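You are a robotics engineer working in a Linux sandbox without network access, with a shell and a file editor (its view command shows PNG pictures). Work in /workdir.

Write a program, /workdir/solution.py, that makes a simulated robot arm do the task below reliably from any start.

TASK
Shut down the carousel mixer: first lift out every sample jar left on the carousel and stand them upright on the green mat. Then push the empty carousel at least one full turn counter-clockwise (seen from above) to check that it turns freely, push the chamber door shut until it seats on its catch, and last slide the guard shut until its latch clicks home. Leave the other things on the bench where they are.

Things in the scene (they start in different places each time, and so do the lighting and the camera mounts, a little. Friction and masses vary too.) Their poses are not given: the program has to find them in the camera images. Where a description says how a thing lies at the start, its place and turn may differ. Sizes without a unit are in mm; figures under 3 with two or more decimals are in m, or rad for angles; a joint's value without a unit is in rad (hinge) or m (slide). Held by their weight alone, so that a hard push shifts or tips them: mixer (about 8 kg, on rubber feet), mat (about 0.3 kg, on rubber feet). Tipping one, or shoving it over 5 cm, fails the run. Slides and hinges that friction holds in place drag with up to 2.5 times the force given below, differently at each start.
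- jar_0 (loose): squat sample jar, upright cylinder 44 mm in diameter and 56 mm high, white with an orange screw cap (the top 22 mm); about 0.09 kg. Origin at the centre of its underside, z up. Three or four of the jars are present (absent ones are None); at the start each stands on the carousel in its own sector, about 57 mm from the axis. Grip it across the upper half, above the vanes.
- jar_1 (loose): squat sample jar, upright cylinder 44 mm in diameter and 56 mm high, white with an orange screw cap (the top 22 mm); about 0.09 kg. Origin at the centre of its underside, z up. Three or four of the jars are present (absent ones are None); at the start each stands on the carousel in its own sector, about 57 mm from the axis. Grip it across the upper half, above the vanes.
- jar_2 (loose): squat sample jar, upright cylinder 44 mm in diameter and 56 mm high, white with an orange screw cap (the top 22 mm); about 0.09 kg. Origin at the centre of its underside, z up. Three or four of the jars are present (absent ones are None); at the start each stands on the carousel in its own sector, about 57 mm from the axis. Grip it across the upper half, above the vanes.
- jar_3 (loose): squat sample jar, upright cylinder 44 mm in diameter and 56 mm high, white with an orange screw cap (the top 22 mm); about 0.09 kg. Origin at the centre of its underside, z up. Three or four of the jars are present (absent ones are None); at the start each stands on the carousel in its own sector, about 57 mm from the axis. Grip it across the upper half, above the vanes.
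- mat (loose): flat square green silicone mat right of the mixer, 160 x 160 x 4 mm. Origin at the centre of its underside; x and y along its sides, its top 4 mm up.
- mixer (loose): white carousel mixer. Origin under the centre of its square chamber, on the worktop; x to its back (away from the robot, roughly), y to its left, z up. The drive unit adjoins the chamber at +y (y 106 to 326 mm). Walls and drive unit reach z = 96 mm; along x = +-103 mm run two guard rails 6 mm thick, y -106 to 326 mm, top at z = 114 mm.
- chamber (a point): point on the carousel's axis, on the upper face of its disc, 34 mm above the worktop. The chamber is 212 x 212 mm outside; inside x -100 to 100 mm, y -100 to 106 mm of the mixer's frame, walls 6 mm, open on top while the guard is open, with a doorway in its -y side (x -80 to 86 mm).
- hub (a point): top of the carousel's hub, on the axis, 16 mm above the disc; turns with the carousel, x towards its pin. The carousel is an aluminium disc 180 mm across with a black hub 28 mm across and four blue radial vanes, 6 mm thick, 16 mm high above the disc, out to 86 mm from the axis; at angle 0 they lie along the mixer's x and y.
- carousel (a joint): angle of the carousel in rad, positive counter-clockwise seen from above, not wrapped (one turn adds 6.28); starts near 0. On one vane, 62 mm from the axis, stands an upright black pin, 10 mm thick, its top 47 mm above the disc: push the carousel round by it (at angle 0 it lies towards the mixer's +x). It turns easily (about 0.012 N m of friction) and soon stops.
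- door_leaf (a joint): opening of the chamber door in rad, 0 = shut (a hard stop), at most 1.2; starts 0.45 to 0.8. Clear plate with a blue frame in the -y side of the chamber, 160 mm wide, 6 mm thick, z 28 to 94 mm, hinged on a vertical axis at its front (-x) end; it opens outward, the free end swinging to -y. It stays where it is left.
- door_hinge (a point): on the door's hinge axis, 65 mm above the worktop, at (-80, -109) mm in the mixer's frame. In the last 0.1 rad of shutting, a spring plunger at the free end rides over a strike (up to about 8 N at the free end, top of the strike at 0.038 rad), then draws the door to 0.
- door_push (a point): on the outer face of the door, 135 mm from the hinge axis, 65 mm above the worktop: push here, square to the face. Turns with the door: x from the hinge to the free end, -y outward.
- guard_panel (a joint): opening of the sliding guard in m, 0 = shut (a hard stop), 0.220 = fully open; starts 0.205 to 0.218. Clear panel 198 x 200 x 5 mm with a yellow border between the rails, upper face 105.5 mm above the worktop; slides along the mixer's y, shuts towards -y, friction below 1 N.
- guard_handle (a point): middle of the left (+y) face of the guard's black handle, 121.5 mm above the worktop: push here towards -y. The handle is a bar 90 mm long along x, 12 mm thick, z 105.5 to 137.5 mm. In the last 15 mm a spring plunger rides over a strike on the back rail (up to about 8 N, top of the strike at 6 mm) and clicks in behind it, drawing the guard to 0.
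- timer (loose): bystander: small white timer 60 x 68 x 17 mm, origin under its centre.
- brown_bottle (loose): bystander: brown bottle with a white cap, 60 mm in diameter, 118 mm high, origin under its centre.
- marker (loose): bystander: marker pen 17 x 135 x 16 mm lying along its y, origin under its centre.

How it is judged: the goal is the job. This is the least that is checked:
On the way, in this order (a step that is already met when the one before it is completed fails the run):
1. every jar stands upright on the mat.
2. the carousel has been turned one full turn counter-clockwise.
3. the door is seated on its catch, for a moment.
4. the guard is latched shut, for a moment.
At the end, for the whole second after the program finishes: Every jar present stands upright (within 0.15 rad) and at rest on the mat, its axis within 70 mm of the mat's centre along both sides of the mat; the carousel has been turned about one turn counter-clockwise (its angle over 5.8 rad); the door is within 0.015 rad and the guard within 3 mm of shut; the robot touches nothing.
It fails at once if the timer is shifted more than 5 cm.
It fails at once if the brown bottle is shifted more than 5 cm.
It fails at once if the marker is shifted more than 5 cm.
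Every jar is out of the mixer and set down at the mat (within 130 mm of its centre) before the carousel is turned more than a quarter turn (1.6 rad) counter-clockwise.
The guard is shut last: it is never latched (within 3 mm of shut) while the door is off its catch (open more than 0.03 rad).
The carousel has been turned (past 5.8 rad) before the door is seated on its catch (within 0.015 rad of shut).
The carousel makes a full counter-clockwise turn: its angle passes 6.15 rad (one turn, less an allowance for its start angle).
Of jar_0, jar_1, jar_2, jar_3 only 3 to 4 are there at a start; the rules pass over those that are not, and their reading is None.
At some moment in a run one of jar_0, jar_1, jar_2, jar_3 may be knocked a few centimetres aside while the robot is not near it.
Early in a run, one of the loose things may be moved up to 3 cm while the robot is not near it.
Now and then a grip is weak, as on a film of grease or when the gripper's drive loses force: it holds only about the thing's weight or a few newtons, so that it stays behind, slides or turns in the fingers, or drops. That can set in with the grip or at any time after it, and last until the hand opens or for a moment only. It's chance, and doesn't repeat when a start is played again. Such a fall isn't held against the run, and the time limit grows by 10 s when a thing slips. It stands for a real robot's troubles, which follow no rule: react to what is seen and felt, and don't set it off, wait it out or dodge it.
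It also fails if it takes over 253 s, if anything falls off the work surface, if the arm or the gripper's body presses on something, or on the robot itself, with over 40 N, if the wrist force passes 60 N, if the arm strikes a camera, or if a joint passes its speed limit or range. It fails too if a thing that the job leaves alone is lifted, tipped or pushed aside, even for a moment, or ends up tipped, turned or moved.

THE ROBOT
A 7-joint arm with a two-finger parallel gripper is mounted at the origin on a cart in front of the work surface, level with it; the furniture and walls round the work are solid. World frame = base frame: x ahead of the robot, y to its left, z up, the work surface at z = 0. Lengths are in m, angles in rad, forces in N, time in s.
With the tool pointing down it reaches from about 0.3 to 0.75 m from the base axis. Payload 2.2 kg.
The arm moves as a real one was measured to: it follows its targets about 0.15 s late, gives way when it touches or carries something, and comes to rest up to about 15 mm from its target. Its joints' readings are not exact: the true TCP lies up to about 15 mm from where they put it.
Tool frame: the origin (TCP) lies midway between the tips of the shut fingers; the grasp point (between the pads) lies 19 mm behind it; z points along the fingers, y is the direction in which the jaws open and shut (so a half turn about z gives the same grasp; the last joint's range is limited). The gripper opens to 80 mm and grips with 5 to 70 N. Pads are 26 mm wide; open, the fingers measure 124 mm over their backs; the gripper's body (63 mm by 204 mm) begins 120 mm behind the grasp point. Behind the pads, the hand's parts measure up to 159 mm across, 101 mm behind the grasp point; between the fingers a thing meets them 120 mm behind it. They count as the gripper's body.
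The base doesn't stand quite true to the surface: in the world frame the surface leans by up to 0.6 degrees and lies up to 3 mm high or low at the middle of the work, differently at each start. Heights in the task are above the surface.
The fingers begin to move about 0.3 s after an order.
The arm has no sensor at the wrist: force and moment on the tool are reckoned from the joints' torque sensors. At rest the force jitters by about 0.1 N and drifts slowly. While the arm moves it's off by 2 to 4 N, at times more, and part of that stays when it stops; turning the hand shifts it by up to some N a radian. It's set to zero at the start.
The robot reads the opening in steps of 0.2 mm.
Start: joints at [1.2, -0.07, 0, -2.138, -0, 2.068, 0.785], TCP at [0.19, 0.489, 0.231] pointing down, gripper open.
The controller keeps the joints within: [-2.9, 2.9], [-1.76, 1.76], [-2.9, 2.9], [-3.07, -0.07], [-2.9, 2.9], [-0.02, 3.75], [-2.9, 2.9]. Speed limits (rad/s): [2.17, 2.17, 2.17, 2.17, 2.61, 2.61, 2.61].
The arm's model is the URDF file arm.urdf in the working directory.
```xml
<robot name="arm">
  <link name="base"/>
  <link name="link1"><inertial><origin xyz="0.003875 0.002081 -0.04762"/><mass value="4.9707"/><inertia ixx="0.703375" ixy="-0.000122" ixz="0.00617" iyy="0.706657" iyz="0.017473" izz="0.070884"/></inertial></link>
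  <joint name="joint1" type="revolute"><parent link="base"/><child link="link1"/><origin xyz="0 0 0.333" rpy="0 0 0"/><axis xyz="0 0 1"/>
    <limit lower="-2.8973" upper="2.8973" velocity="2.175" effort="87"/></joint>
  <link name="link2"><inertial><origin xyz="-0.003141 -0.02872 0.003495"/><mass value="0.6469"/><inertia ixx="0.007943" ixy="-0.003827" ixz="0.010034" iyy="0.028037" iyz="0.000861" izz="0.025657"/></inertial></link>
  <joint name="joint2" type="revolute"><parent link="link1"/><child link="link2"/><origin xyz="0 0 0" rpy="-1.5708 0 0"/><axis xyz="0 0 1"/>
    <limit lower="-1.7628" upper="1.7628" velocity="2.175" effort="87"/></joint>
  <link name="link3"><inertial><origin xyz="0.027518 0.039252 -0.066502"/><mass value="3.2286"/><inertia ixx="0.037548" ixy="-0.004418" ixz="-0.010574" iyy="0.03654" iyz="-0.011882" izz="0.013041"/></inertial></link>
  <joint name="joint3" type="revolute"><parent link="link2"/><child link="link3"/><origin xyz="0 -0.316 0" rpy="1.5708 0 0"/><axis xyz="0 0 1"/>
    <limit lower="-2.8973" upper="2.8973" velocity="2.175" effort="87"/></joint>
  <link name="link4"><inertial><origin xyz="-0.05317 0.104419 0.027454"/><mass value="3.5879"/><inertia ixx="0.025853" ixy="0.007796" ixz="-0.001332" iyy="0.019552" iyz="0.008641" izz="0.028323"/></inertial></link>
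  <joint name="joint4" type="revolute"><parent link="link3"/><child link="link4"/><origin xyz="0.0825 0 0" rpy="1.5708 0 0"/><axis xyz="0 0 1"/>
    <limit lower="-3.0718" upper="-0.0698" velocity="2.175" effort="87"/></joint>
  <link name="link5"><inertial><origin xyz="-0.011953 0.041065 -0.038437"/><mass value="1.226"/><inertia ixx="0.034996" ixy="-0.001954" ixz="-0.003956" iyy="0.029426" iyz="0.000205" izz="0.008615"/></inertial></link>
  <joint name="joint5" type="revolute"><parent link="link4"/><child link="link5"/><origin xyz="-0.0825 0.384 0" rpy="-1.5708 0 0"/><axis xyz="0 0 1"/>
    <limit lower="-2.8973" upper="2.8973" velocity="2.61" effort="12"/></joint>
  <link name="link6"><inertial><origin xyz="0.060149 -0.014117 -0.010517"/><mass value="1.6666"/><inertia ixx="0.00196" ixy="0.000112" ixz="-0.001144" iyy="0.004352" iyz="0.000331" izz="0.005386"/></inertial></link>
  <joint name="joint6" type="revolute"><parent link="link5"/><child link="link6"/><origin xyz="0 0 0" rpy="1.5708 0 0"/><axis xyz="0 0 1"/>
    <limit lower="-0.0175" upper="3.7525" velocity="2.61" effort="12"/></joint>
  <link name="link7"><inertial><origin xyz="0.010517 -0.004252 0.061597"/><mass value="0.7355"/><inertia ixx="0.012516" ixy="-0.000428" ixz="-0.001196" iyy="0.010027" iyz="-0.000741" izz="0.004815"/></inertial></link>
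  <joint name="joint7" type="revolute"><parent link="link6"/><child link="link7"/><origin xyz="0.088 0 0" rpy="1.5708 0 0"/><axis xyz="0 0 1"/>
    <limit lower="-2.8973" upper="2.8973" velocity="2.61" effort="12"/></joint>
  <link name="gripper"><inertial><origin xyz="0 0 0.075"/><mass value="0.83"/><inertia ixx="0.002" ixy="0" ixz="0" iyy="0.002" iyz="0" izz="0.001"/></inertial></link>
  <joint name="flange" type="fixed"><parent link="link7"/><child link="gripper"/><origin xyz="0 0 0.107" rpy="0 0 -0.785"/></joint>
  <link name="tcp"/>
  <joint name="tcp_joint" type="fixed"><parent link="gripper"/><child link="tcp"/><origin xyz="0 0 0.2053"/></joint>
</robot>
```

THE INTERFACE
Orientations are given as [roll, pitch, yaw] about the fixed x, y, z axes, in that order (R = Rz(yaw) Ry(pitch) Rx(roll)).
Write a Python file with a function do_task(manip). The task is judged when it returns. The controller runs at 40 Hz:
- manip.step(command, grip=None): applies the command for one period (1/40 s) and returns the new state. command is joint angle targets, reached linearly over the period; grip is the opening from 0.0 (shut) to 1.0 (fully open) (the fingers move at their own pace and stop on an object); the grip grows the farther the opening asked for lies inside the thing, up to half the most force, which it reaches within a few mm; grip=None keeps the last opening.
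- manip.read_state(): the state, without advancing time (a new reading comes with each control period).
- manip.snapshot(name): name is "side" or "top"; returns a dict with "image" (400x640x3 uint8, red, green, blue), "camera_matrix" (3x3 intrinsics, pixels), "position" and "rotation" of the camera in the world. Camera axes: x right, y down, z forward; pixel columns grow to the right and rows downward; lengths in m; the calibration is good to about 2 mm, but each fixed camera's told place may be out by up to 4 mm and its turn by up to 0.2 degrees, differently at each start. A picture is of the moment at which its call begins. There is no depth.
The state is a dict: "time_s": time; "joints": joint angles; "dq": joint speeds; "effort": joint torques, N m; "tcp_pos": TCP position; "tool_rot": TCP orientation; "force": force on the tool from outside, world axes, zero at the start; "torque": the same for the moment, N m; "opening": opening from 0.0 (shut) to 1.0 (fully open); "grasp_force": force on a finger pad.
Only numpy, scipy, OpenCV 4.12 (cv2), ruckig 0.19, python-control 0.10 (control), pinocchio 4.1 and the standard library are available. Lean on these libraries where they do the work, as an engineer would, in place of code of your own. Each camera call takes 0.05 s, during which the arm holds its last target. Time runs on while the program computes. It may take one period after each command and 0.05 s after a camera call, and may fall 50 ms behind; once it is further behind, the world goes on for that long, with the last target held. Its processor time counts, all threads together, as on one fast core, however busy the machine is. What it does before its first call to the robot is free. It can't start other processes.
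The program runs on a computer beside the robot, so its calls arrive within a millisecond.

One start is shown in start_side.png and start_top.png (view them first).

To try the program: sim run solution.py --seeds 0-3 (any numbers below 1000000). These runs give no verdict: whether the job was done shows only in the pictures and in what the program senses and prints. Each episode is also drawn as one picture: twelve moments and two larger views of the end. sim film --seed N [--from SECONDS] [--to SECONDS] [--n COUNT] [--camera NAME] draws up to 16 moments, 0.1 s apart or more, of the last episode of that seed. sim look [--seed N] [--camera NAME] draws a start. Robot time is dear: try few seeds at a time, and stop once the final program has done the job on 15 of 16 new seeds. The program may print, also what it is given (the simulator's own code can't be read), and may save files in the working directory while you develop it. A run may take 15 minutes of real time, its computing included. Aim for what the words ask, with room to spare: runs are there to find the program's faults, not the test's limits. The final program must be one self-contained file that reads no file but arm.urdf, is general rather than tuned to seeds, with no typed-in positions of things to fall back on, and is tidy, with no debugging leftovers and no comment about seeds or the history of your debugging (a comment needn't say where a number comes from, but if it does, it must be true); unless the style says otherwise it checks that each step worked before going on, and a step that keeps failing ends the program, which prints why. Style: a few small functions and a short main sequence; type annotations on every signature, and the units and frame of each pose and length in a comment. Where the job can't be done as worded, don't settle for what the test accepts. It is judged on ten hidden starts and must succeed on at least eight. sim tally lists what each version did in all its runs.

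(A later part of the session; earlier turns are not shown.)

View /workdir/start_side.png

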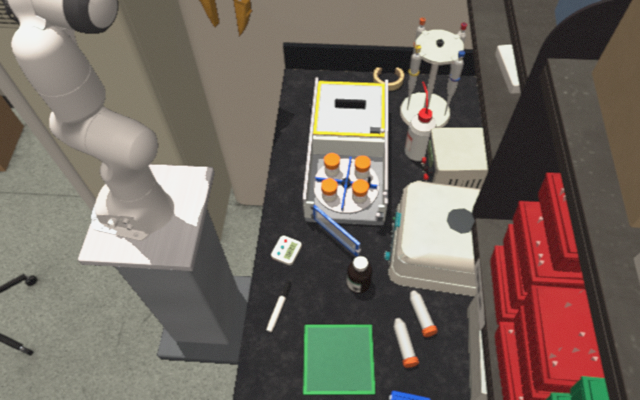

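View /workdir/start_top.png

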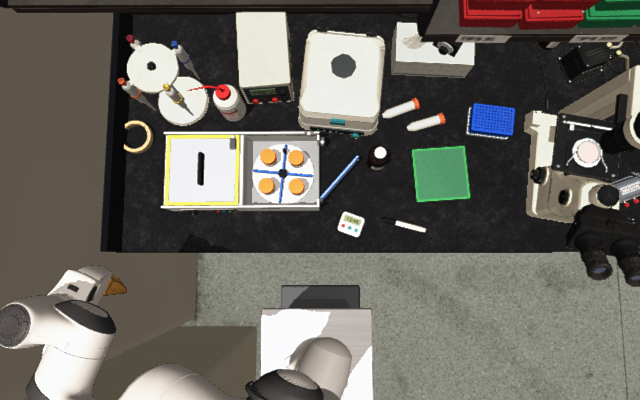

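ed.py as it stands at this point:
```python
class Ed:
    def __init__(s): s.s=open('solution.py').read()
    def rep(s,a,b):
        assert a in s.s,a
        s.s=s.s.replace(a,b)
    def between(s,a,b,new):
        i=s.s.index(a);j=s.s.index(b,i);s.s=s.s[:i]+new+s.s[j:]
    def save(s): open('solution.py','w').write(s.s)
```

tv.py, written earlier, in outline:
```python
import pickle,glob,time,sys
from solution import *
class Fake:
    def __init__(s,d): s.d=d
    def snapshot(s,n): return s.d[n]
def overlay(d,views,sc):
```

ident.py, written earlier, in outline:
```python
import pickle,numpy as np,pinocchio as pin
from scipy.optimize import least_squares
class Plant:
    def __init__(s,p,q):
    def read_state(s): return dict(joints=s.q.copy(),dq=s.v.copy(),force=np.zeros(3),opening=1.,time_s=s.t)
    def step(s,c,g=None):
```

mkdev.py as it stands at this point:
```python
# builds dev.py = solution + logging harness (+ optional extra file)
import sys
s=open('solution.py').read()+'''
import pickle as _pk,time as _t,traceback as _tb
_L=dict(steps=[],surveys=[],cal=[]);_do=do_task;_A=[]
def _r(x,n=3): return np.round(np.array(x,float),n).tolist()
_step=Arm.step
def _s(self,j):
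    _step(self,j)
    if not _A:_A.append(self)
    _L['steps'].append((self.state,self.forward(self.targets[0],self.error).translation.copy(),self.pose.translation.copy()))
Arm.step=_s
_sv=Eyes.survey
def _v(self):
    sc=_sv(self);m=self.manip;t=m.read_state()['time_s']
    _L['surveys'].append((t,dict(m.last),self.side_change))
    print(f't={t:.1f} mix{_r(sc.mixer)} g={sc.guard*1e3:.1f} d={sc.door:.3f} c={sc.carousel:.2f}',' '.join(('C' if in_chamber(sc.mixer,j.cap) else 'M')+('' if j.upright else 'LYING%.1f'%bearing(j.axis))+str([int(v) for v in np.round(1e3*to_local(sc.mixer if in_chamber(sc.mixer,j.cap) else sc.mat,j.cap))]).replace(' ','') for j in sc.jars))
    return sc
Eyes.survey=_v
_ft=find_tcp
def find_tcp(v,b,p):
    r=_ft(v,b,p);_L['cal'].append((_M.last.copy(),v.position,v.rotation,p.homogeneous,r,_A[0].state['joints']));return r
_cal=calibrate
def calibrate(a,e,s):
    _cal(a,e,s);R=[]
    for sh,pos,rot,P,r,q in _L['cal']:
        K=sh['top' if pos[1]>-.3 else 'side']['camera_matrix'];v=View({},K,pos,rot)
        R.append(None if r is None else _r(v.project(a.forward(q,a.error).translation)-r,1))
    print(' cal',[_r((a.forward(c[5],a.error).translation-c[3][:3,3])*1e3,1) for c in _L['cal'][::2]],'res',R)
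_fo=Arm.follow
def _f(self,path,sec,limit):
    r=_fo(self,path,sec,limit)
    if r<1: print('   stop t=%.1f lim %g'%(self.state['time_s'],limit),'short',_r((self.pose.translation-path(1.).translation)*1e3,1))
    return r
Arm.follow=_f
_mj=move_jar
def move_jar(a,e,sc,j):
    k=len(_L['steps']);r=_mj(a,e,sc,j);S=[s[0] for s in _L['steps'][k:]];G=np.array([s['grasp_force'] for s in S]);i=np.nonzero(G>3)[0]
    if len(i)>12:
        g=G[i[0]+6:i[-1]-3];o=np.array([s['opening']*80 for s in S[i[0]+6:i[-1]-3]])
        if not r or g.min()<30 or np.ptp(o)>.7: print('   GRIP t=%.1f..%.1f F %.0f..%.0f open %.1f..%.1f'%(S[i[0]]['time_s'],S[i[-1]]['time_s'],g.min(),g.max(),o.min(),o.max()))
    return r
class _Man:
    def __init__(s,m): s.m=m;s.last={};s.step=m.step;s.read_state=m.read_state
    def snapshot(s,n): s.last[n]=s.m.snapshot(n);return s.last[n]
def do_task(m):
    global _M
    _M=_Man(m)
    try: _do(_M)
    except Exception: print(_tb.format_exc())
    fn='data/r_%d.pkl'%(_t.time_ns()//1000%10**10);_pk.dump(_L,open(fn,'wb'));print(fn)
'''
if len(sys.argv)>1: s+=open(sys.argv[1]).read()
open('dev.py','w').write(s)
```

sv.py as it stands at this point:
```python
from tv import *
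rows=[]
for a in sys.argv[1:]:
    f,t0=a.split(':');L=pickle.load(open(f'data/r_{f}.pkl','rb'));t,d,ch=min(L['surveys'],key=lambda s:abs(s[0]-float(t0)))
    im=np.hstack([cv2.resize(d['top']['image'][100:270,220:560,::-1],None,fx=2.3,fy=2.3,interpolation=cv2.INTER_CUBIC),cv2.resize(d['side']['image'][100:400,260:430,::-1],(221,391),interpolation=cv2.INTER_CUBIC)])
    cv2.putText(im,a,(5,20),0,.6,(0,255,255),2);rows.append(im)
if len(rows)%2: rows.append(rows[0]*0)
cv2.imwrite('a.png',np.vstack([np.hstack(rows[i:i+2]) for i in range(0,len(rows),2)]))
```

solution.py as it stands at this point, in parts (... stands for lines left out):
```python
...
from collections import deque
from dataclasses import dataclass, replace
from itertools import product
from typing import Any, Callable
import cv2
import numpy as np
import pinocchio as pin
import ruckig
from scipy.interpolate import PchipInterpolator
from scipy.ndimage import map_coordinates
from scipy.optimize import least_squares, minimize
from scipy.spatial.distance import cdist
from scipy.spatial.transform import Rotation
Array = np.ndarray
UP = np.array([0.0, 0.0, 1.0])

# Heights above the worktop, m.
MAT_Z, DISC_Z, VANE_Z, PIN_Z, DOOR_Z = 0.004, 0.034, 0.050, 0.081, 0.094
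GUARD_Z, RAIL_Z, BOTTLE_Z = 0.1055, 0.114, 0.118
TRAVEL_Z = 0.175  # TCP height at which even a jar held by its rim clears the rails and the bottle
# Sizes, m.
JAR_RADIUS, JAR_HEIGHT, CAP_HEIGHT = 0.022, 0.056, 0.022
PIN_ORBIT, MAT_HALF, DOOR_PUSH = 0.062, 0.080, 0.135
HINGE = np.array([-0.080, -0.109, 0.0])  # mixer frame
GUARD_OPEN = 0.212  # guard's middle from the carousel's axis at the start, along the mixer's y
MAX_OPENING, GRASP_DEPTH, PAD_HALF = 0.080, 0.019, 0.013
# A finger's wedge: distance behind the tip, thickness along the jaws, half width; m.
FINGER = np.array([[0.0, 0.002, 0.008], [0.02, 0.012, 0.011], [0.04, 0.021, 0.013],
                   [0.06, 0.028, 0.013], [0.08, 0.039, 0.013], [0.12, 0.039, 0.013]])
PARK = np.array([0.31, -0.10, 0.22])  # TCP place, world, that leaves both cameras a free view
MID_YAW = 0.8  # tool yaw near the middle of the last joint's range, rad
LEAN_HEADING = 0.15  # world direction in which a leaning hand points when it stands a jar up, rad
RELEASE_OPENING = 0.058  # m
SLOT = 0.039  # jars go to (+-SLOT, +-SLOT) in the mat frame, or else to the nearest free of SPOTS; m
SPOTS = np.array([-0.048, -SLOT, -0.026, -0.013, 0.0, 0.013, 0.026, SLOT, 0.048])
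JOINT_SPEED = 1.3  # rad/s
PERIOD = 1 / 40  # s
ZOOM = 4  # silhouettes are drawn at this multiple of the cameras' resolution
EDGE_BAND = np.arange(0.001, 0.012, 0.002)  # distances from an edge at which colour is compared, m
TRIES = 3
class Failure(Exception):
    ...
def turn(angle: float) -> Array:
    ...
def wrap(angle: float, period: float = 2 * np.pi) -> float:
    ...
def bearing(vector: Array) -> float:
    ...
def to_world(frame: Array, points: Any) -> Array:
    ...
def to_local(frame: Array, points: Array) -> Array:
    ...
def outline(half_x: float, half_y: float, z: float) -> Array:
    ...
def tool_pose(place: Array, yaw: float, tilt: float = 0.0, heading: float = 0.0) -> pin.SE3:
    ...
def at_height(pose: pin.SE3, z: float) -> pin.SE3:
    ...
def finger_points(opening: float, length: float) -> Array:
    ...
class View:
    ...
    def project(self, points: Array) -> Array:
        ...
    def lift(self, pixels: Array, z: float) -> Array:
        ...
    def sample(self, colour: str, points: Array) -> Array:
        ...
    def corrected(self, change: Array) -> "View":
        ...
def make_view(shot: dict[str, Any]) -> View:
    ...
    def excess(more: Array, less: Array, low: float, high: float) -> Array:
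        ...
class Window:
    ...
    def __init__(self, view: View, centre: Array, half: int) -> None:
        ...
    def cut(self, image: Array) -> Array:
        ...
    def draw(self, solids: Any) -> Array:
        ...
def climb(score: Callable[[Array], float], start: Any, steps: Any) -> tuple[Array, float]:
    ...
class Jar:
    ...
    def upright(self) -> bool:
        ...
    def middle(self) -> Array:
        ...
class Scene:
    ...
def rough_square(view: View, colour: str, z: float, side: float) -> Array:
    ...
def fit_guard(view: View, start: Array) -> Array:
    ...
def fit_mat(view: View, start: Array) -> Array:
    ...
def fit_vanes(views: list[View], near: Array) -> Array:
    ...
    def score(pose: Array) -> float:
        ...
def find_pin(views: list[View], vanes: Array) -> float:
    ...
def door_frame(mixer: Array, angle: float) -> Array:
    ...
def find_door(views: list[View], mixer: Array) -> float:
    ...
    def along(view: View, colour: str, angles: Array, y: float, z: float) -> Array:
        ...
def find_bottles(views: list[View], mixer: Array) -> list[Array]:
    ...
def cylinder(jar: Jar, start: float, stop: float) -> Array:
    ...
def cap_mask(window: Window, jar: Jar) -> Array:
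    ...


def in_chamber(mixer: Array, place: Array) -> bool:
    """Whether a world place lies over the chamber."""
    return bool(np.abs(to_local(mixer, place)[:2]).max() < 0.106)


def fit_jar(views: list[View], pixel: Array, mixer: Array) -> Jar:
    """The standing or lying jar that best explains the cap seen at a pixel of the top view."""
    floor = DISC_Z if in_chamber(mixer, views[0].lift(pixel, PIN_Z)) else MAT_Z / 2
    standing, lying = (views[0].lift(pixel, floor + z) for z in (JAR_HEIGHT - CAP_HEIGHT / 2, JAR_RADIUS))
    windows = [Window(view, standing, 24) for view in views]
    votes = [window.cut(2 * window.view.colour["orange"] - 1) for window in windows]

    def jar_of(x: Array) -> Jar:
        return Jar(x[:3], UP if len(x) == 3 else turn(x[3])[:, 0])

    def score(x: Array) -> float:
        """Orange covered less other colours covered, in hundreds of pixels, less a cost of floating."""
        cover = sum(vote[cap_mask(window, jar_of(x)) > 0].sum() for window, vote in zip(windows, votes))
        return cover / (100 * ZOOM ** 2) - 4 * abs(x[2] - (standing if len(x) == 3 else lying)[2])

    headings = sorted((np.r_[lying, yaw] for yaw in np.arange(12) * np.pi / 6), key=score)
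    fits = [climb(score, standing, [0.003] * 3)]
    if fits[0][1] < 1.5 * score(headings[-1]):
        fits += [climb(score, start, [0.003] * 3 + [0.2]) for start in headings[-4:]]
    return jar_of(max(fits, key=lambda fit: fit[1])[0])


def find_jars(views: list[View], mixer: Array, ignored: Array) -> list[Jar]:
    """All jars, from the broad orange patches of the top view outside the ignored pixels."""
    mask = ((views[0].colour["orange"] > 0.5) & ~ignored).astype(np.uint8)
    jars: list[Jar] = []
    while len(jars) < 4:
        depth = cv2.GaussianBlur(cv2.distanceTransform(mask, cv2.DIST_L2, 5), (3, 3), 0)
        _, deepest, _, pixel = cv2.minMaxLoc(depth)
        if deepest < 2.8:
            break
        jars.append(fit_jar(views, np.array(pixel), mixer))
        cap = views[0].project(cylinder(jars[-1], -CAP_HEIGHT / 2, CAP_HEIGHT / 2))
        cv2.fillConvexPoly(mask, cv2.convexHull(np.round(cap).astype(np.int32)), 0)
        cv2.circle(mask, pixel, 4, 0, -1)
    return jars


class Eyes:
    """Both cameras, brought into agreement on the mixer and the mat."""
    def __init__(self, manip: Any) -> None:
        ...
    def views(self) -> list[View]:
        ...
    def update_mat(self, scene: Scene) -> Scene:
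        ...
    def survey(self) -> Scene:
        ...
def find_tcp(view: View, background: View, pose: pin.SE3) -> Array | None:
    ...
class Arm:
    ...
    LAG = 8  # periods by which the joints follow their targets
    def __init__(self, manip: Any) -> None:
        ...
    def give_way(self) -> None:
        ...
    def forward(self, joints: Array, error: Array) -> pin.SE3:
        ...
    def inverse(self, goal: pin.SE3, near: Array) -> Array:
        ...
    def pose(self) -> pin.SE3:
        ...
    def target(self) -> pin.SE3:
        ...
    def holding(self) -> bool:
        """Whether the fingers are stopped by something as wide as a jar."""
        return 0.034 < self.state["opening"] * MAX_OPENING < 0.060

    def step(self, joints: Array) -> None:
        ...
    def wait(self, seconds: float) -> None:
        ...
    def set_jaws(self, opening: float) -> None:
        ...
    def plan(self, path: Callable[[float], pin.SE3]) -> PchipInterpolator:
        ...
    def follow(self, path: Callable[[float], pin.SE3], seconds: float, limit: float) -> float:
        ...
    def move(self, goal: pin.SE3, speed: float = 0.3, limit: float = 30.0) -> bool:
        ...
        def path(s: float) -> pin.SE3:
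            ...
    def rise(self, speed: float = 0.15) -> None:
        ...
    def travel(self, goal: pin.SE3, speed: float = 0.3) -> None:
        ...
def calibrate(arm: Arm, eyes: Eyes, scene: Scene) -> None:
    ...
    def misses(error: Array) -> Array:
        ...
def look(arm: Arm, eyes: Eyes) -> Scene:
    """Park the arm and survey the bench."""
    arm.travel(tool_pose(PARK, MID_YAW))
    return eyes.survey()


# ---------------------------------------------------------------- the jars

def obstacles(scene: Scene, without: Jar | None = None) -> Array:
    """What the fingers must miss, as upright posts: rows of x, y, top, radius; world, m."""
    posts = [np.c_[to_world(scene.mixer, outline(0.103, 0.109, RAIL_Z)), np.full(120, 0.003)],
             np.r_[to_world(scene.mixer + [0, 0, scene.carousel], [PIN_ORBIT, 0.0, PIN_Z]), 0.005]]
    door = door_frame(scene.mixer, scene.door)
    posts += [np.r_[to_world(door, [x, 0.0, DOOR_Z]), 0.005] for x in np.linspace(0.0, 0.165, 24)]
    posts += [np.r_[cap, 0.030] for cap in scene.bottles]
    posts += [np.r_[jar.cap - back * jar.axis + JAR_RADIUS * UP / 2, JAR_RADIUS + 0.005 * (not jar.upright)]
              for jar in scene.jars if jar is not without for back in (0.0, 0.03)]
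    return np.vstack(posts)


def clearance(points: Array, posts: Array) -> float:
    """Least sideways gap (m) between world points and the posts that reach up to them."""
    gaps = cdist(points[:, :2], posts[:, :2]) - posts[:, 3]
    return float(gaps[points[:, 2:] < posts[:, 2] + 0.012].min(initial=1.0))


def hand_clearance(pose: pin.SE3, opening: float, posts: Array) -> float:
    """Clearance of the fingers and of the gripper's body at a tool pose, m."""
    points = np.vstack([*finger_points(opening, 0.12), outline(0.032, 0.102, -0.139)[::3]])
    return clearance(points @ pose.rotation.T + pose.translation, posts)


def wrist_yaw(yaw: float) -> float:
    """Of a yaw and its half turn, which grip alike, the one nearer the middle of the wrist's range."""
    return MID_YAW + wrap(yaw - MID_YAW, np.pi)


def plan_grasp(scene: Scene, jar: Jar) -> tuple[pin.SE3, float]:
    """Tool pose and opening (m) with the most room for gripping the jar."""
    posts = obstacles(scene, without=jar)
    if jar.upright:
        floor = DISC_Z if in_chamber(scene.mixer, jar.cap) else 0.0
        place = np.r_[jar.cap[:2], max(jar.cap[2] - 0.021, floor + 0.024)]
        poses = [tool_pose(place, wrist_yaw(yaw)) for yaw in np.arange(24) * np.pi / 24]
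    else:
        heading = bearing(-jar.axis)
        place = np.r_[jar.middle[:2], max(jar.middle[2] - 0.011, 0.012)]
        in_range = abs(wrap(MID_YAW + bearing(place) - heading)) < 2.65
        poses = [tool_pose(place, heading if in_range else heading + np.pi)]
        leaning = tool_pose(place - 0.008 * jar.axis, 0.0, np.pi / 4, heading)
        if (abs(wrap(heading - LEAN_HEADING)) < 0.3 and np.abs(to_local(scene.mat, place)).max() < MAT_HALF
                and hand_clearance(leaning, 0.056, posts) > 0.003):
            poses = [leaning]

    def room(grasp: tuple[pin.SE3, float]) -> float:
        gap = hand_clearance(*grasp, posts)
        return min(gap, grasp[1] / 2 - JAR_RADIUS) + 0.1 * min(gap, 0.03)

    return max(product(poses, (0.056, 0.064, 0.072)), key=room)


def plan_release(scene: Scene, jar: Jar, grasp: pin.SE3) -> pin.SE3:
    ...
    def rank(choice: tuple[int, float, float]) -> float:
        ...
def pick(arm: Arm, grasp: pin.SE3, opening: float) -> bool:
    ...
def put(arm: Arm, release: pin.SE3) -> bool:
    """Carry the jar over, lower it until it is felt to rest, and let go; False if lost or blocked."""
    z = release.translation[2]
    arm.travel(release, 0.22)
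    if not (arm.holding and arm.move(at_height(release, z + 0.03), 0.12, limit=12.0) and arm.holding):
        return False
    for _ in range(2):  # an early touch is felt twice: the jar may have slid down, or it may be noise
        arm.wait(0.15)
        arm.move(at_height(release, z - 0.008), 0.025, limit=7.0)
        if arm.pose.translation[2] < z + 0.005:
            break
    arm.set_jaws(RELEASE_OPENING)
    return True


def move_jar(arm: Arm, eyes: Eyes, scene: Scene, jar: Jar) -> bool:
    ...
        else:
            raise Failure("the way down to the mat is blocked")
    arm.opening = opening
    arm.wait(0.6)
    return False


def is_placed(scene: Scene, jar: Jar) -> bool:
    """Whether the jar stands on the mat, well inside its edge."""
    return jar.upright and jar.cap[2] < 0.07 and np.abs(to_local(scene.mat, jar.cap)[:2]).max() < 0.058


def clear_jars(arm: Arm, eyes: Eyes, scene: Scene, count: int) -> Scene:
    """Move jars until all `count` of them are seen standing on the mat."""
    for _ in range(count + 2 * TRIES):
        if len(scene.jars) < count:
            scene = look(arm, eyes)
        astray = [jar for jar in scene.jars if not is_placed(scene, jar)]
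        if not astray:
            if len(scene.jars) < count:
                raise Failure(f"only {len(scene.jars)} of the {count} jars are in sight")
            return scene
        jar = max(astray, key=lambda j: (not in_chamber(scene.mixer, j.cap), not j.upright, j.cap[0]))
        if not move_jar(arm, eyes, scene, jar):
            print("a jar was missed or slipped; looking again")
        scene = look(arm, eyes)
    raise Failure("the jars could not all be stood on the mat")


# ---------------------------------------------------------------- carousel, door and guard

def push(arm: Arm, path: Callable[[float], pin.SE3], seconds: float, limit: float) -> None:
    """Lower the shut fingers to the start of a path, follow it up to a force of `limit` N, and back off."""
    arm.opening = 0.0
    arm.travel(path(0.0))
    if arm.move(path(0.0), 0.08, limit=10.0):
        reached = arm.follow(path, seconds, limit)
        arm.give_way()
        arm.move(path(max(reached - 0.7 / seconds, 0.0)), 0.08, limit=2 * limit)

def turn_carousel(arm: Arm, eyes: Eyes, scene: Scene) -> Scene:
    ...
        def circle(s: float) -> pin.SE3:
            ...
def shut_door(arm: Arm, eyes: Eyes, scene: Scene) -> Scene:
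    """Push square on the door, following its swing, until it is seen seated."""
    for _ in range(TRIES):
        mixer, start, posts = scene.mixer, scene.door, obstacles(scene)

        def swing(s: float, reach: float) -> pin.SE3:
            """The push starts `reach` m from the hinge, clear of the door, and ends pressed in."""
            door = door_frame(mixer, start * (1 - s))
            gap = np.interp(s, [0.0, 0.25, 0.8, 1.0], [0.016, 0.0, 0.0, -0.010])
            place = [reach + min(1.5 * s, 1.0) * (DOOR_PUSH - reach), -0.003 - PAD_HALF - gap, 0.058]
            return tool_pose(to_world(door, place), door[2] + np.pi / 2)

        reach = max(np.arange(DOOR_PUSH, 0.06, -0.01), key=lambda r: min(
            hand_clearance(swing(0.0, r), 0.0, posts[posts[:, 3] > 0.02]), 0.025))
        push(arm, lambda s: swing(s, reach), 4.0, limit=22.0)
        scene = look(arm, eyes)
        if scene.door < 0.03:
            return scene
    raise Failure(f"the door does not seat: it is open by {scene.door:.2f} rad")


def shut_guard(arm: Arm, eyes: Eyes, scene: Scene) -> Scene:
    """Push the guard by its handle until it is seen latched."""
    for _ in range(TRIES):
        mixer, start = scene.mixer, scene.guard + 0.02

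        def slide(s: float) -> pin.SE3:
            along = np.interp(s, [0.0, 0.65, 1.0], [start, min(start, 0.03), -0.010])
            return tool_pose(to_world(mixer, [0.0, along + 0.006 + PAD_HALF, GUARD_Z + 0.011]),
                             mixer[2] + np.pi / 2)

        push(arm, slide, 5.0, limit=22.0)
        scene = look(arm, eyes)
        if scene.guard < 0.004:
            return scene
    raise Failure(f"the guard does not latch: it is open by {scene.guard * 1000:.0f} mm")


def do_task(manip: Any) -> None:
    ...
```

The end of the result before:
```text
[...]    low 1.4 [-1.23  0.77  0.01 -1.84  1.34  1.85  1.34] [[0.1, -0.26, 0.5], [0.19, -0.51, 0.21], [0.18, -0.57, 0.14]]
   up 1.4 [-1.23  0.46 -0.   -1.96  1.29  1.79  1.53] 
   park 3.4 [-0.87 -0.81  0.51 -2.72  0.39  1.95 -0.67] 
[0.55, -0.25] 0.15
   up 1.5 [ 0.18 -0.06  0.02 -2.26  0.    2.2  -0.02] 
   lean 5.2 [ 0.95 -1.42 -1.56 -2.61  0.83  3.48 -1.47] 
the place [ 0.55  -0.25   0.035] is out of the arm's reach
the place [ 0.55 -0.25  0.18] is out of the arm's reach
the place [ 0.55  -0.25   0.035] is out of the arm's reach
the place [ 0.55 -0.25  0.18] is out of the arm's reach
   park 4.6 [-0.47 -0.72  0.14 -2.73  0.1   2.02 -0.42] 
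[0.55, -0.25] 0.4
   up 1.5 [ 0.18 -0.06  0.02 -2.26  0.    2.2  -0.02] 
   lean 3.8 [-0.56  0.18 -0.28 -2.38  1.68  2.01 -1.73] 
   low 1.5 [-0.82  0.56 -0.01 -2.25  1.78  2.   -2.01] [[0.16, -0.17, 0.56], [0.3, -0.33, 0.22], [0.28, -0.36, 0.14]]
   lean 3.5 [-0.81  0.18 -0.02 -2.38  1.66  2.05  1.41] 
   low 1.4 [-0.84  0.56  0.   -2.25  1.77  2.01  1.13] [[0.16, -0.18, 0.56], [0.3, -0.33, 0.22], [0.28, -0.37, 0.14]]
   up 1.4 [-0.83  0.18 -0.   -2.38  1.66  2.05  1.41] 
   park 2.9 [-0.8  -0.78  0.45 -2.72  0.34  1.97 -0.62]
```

```bash
cd /workdir; python - <<'E'
from ed import Ed
e=Ed()
e.rep('''        return 0.034 < self.state["opening"] * MAX_OPENING < 0.060''','''        return self.opening == 0.0 and 0.032 < self.state["opening"] * MAX_OPENING < 0.060''')
e.between('            door = door_frame(mixer, start * (1 - s))','            place = [reach','''            door = door_frame(mixer, np.interp(s, [0.0, 0.6, 0.85], [start, min(start, 0.12), 0.0]))
            gap = np.interp(s, [0.0, 0.2, 0.85, 1.0], [0.016, 0.0, 0.0, -0.012])
''')
e.rep("min(1.5 * s, 1.0)","min(s / 0.6, 1.0)")
e.rep("4.0, limit=22.0","5.0, limit=30.0");e.rep("5.0, limit=22.0","5.0, limit=28.0")
e.rep("if scene.door < 0.03:","if scene.door < 0.025:")
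e.between('LEAN_HEADING =','RELEASE_OPENING =','RIGHTING_TILT = 1.22  # rad: a lying jar tilted up this far and let go drops onto its base\n')
# vision of jars
e.rep('''mixer: Array) -> Jar:
    """The standing or lying jar that best explains the cap seen at a pixel of the top view."""''','''mixer: Array) -> Jar | None:
    """The standing or lying jar that best explains the orange at a pixel of the top view, if any does."""''')
e.between('    headings = sorted(','def find_jars','''    def lying_score(x: Array) -> float:
        """The score, with credit for white where the body would be, which tells the ends apart."""
        body = x[:3] - np.outer([0.02, 0.03, 0.04], jar_of(x).axis)
        return score(x) + 2 * views[0].sample("white", body).mean()

    headings = sorted((np.r_[lying, yaw] for yaw in np.arange(12) * np.pi / 6), key=lying_score)
    best = climb(score, standing, [0.003] * 3)[0]
    if score(best) < 1.5 * score(headings[-1]):
        fits = [climb(lying_score, start, [0.003] * 3 + [0.2]) for start in headings[-4:]]
        best = max(best, max(fits, key=lambda fit: fit[1])[0], key=score)
    return jar_of(best) if score(best) > 0.4 else None


''')
e.between('        jars.append(fit_jar','    return jars','''        cv2.circle(mask, pixel, 4, 0, -1)
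        if jar := fit_jar(views, np.array(pixel), mixer):
            jars.append(jar)
            cap = views[0].project(cylinder(jar, -CAP_HEIGHT / 2, CAP_HEIGHT / 2))
            cv2.fillConvexPoly(mask, cv2.convexHull(np.round(cap).astype(np.int32)), 0)
''')
e.between('def look(','# ------','''def look(arm: Arm, eyes: Eyes, park: Array = PARK) -> Scene:
    """Park the arm at a world place and survey the bench."""
    arm.travel(tool_pose(park, MID_YAW))
    return eyes.survey()


''')
e.between('def obstacles','def clearance','''def obstacles(scene: Scene, without: Jar | None = None) -> Array:
    """What the fingers must miss, as upright posts: rows of x, y, top, radius; world, m."""
    def posts(frame: Array, tops: Any, radius: float) -> Array:
        return np.insert(to_world(frame, tops), 3, radius, axis=1)

    world, carousel = np.zeros(3), scene.mixer + [0.0, 0.0, scene.carousel]
    vane = np.linspace([0.0, 0.0, VANE_Z - HEADROOM], [0.084, 0.0, VANE_Z - HEADROOM], 12)
    rows = [posts(scene.mixer, outline(0.103, 0.109, RAIL_Z), 0.003),
            posts(carousel, [[PIN_ORBIT, 0.0, PIN_Z]], 0.005),
            posts(carousel, np.vstack([vane @ turn(k * np.pi / 2) for k in range(4)]), 0.003),
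            posts(door_frame(scene.mixer, scene.door), np.linspace([0, 0, DOOR_Z], [0.165, 0, DOOR_Z], 24), 0.005)]
    rows += [posts(world, [cap], 0.030) for cap in scene.bottles]
    rows += [posts(world, [jar.cap + JAR_RADIUS * UP, jar.cap + JAR_RADIUS * UP - 0.034 * jar.axis], JAR_RADIUS)
             for jar in scene.jars if jar is not without]
    return np.vstack(rows)


''')
e.rep("posts[:, 2] + 0.012]","posts[:, 2] + HEADROOM]")
e.rep("# Sizes, m.","HEADROOM = 0.012  # the fingers keep this far above what they pass over\n# Sizes, m.")
e.between('def hand_clearance','def wrist_yaw','''def hand_clearance(pose: pin.SE3, opening: float, posts: Array) -> float:
    """Clearance (m) at a tool pose of the gripper's body, and of the fingers as they close on a jar."""
    closing = np.linspace(min(opening, 2 * JAR_RADIUS), opening, 3)
    tips = [finger for width in closing[:2] for finger in finger_points(width, 0.02)]
    points = np.vstack([*finger_points(opening, 0.12), *tips, outline(0.032, 0.102, -0.139)[::3]])
    near = np.linalg.norm(posts[:, :2] - pose.translation[:2], axis=1) < 0.2
    return clearance(points @ pose.rotation.T + pose.translation, posts[near])


''')
e.between('def plan_grasp','def put(','''def plan_grasp(scene: Scene, jar: Jar, failed: list[pin.SE3]) -> tuple[pin.SE3, float]:
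    """Tool pose and opening (m) with the most room for gripping the jar, unlike those that failed."""
    posts = obstacles(scene, without=jar)
    if jar.upright:
        floor = DISC_Z if in_chamber(scene.mixer, jar.cap) else 0.0
        place = np.r_[jar.cap[:2], max(jar.cap[2] - 0.021, floor + 0.024)]
        poses = [(tool_pose(place, wrist_yaw(yaw)), 0.0) for yaw in np.arange(24) * np.pi / 24]
    else:  # best deep and square across the middle; any other grip has a cost, in m of room
        poses = [(tool_pose(jar.middle + along * jar.axis - depth * UP, wrist_yaw(bearing(jar.axis) + skew)),
                  0.2 * abs(along) + 0.01 * abs(skew) - 0.5 * depth)
                 for along, skew, depth in product((-0.01, 0.0, 0.012), (-0.3, 0.0, 0.3), (0.013, 0.005))]

    def worth(choice: tuple[tuple[pin.SE3, float], float]) -> float:
        (pose, cost), opening = choice
        gap = hand_clearance(pose, opening, posts)
        repeats = sum(np.abs(pin.log6(other.actInv(pose)).vector / np.repeat([0.01, 0.25], 3)).max() < 1
                      for other in failed)
        return min(gap, opening / 2 - JAR_RADIUS) + 0.1 * min(gap, 0.03) - cost - 0.004 * repeats

    (pose, _), opening = max(product(poses, (0.056, 0.064, 0.072)), key=worth)
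    return pose, opening


def plan_release(scene: Scene, jar: Jar, grasp: pin.SE3) -> pin.SE3:
    """Tool pose that stands the gripped jar on a free spot of the mat: a corner if it can, far before near."""
    posts = obstacles(scene, without=jar)
    held = grasp.actInv(jar.middle)  # the jar's middle, tool frame
    askew = 0.0 if jar.upright else np.pi / 2 - RIGHTING_TILT
    height = MAT_Z + JAR_HEIGHT / 2 * np.cos(askew) + JAR_RADIUS * np.sin(askew)

    def hands(middle: Array) -> list[pin.SE3]:
        if jar.upright:
            return [tool_pose(middle, wrist_yaw(scene.mat[2] + k * np.pi / 4)) for k in (2, 1, 3, 0)]
        # The hand leans back over the bench's edge, turned aside to keep the wrist from straightening.
        cap_up = 0.0 if grasp.rotation[:, 0] @ jar.axis > 0 else np.pi
        return [tool_pose(middle, cap_up, RIGHTING_TILT, bearing(middle) + 0.9)]

    def rank(spot: tuple[float, float]) -> float:
        side = -spot[0] if jar.upright else spot[0] - spot[1] / 2
        return np.hypot(abs(spot[0]) - SLOT, abs(spot[1]) - SLOT) + 0.05 * side

    for needed, spot in product((0.009, 0.002), sorted(product(SPOTS, SPOTS), key=rank)):
        middle = to_world(scene.mat, [*spot, height])
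        if clearance(middle[None], posts) > JAR_RADIUS + JAR_HEIGHT / 2 * np.sin(askew) + needed:
            for hand in hands(middle):
                pose = hand * pin.SE3(np.eye(3), -held)
                if hand_clearance(pose, RELEASE_OPENING, posts) > needed:
                    return pose
    raise Failure("there is no free spot on the mat")


def pick(arm: Arm, grasp: pin.SE3, opening: float) -> bool:
    """Come down on a jar and grip it firmly; False if the fingers met something or hold nothing."""
    z = grasp.translation[2]
    arm.opening = opening
    arm.travel(grasp)
    if arm.move(at_height(grasp, z + 0.055), 0.12, limit=14.0):
        arm.move(grasp, 0.05, limit=10.0)
    if arm.pose.translation[2] > z + 0.008:
        return False
    for _ in range(TRIES):
        arm.opening = 0.0
        arm.wait(0.9)
        if not arm.holding or arm.state["grasp_force"] > 15.0:
            break
        print("the grip is weak; gripping again")
        arm.set_jaws(opening)
    return arm.holding


''')
e.rep('''    arm.travel(release, 0.22)
''','''    if release.rotation[2, 2] > -0.9:  # the hand is tilted only once it is over the mat
        arm.travel(tool_pose(release.translation, bearing(arm.target.rotation[:, 0])), 0.22)
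    arm.travel(release, 0.22)
''')
e.between('def move_jar','def is_placed','''def move_jar(arm: Arm, eyes: Eyes, scene: Scene, jar: Jar, grasp: pin.SE3, opening: float) -> bool:
    """Take one jar to the mat with the given grasp; False if it was missed or slipped out."""
    if pick(arm, grasp, opening):
        for _ in range(TRIES):
            arm.rise(0.1)
            if not arm.holding:
                break
            if in_chamber(scene.mixer, jar.cap):
                arm.travel(grasp)
                scene = eyes.update_mat(scene)
            if put(arm, plan_release(scene, jar, grasp)):
                return True
        else:
            raise Failure("the way down to the mat is blocked")
    arm.opening = opening
    arm.wait(0.6)
    return False


''')
e.between('def clear_jars','# ------','''def clear_jars(arm: Arm, eyes: Eyes, scene: Scene, count: int) -> Scene:
    """Move jars until all `count` of them are seen standing on the mat."""
    failed: list[pin.SE3] = []
    for moves_left in range(count + 2 * TRIES, -1, -1):
        if len(scene.jars) < count:  # one may be hidden under the parked hand
            scene = look(arm, eyes, PARK + [0.0, 0.3, 0.0])
        if len(scene.jars) < count:
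            raise Failure(f"only {len(scene.jars)} of the {count} jars show their caps")
        astray = [jar for jar in scene.jars if not is_placed(scene, jar)]
        if not astray:
            return scene
        if not moves_left or len(failed) > TRIES + 1:
            break
        jar = max(astray, key=lambda j: (not j.upright, not in_chamber(scene.mixer, j.cap), j.cap[0]))
        grasp, opening = plan_grasp(scene, jar, failed)
        if not move_jar(arm, eyes, scene, jar, grasp, opening):
            print("a jar was missed or slipped; looking again")
            failed.append(grasp)
        scene = look(arm, eyes)
    raise Failure("the jars could not all be stood on the mat")


''')
e.save()
s=open('mkdev.py').read().replace("def move_jar(a,e,sc,j):","def move_jar(a,e,sc,j,*x):").replace("_mj(a,e,sc,j)","_mj(a,e,sc,j,*x)");open('mkdev.py','w').write(s)
E
cat > tp.py <<'E'
from tv import *
from ident import Plant
P=np.load('plant.npy')
for a in sys.argv[1:]:
    f,t0=a.split(':');L=pickle.load(open(f'data/r_{f}.pkl','rb'));e=Eyes(Fake(L['surveys'][0][1]));t,d,ch=min(L['surveys'],key=lambda s:abs(s[0]-float(t0)));e.manip.d=d;sc=e.survey()
    for j in sc.jars:
        if is_placed(sc,j): continue
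        t=time.process_time();g,o=plan_grasp(sc,j,[]);t1=time.process_time();r=plan_release(sc,j,g);t2=time.process_time()
        print(a,j.upright,round(bearing(j.axis),2),j.middle.round(3),'yaw %.2f open %.3f gap %.1f'%(bearing(g.rotation[:,0])-sc.mixer[2],o,1e3*hand_clearance(g,o,obstacles(sc,j))),to_local(sc.mat,r.translation).round(3),'%.2f %.2f'%(t1-t,t2-t1))
        if not j.upright:
            m=Plant(P,[0,-.2,0,-2.4,0,2.2,.78]);A=Arm(m);A.travel(g);Q=[];st=A.step
            A.step=lambda q:(Q.append(q),st(q));A.travel(tool_pose(r.translation,bearing(A.target.rotation[:,0])));A.travel(r);A.move(r);A.travel(tool_pose(PARK,MID_YAW));print('    ',len(Q)/40,np.min(Q,0).round(2),np.max(Q,0).round(2))
E
python tp.py 950156791:46 950156791:67 911358411:26 917560212:115 917560212:25 988724379:41 988724379:62 988724379:73 988724379:92 988724379:131 606377081:52
```

```text
950156791:46 True 0.0 [0.471 0.044 0.061] yaw 0.59 open 0.064 gap 7.4 [0.039 0.039 0.029] 0.10 0.00
950156791:46 False 1.53 [ 0.385 -0.291  0.02 ] yaw 1.59 open 0.072 gap 97.0 [-0.027  0.041  0.033] 0.05 0.00
     9.425 [-1.09 -0.75 -0.17 -2.8  -0.03  1.99 -1.98] [-0.48  0.59  0.32 -1.91  1.7   2.45 -0.53]
950156791:67 True 0.0 [0.471 0.044 0.061] yaw 0.59 open 0.064 gap 7.4 [0.039 0.039 0.029] 0.10 0.00
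950156791:67 False 3.12 [ 0.487 -0.593  0.024] yaw 0.05 open 0.072 gap 67.0 [-0.027  0.041  0.033] 0.05 0.00
     11.225 [-1.09 -0.81 -0.07 -2.79 -0.01  1.79 -0.66] [-0.69  0.82  0.5  -0.97  1.7   2.45  1.42]
911358411:26 True 0.0 [0.51  0.179 0.062] yaw 0.70 open 0.064 gap 12.1 [ 0.039 -0.039  0.028] 0.10 0.00
911358411:26 True 0.0 [0.504 0.103 0.062] yaw 0.70 open 0.064 gap 9.5 [ 0.039 -0.039  0.028] 0.10 0.00
911358411:26 True 0.0 [0.585 0.101 0.061] yaw 0.70 open 0.064 gap 8.8 [ 0.039 -0.039  0.029] 0.10 0.00
917560212:115 True 0.0 [0.436 0.159 0.062] yaw -0.06 open 0.064 gap 4.8 [-0.039  0.039  0.028] 0.10 0.00
917560212:25 True 0.0 [0.472 0.086 0.062] yaw 0.73 open 0.064 gap 7.7 [ 0.039 -0.039  0.028] 0.10 0.00
917560212:25 True 0.0 [0.545 0.08  0.062] yaw 0.86 open 0.064 gap 9.1 [ 0.039 -0.039  0.028] 0.10 0.00
917560212:25 True 0.0 [0.475 0.173 0.063] yaw 0.73 open 0.064 gap 7.2 [ 0.039 -0.039  0.028] 0.13 0.00
917560212:25 False -3.03 [ 0.494 -0.296  0.025] yaw 0.18 open 0.072 gap 64.7 [-0.028  0.045  0.033] 0.05 0.00
     9.775 [-0.94 -0.79 -0.08 -2.77  0.    1.96 -0.64] [-0.47  0.57  0.47 -1.96  1.69  2.46  1.41]
988724379:41 True 0.0 [0.47  0.115 0.063] yaw -0.69 open 0.064 gap 10.4 [ 0.039 -0.039  0.028] 0.10 0.00
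988724379:41 True 0.0 [0.466 0.191 0.062] yaw -0.69 open 0.064 gap 8.9 [ 0.039 -0.039  0.028] 0.09 0.00
988724379:41 False -1.09 [ 0.556 -0.247  0.022] yaw 1.71 open 0.072 gap 20.5 [-0.026  0.05   0.044] 0.05 0.00
     10.825 [-0.97 -0.8  -0.04 -2.78  0.    1.96 -1.5 ] [-0.4   0.53  0.48 -1.87  1.7   2.47  1.4 ]
988724379:62 True 0.0 [0.47  0.115 0.063] yaw -0.69 open 0.064 gap 10.4 [ 0.039 -0.039  0.028] 0.10 0.00
988724379:62 True 0.0 [0.466 0.191 0.062] yaw -0.69 open 0.064 gap 8.8 [ 0.039 -0.039  0.028] 0.10 0.00
988724379:62 False -3.01 [ 0.475 -0.348  0.027] yaw 0.10 open 0.072 gap 106.9 [-0.028  0.045  0.033] 0.05 0.00
     9.85 [-0.98 -0.8  -0.09 -2.78 -0.    1.96 -0.65] [-0.55  0.57  0.48 -1.98  1.69  2.46  1.4 ]
988724379:73 True 0.0 [0.47  0.115 0.063] yaw -0.69 open 0.064 gap 10.4 [ 0.039 -0.039  0.028] 0.09 0.00
988724379:73 True 0.0 [0.466 0.191 0.062] yaw -0.69 open 0.064 gap 8.9 [ 0.039 -0.039  0.028] 0.09 0.00
988724379:73 False 2.57 [ 0.504 -0.305  0.028] yaw -0.61 open 0.072 gap 40.0 [-0.028  0.045  0.033] 0.05 0.00
     9.8 [-0.98 -0.8  -0.08 -2.78  0.    1.96 -0.65] [-0.47  0.57  0.48 -1.98  1.69  2.46  1.4 ]
988724379:92 True 0.0 [0.47  0.115 0.063] yaw -0.69 open 0.064 gap 10.4 [ 0.039 -0.039  0.028] 0.09 0.00
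988724379:92 True 0.0 [0.466 0.191 0.062] yaw -0.69 open 0.064 gap 8.9 [ 0.039 -0.039  0.028] 0.09 0.00
988724379:92 False -3.02 [ 0.481 -0.344  0.028] yaw 0.09 open 0.072 gap 99.2 [-0.028  0.045  0.033] 0.05 0.00
     9.85 [-0.98 -0.8  -0.08 -2.78 -0.    1.96 -0.65] [-0.54  0.56  0.48 -1.97  1.69  2.46  1.4 ]
988724379:131 True 0.0 [0.466 0.191 0.063] yaw 0.62 open 0.064 gap 9.9 [0.039 0.039 0.028] 0.09 0.00
988724379:131 False 0.86 [ 0.519 -0.044  0.021] yaw 1.12 open 0.072 gap 13.3 [-0.028  0.045  0.033] 0.06 0.00
     9.8 [-0.98 -0.74 -0.07 -2.78 -0.    1.98 -2.01] [-0.06  0.57  0.3  -1.97  1.69  2.46 -0.45]
606377081:52 True 0.0 [0.452 0.1   0.061] yaw 0.06 open 0.072 gap 13.5 [-0.039 -0.039  0.029] 0.09 0.00
```

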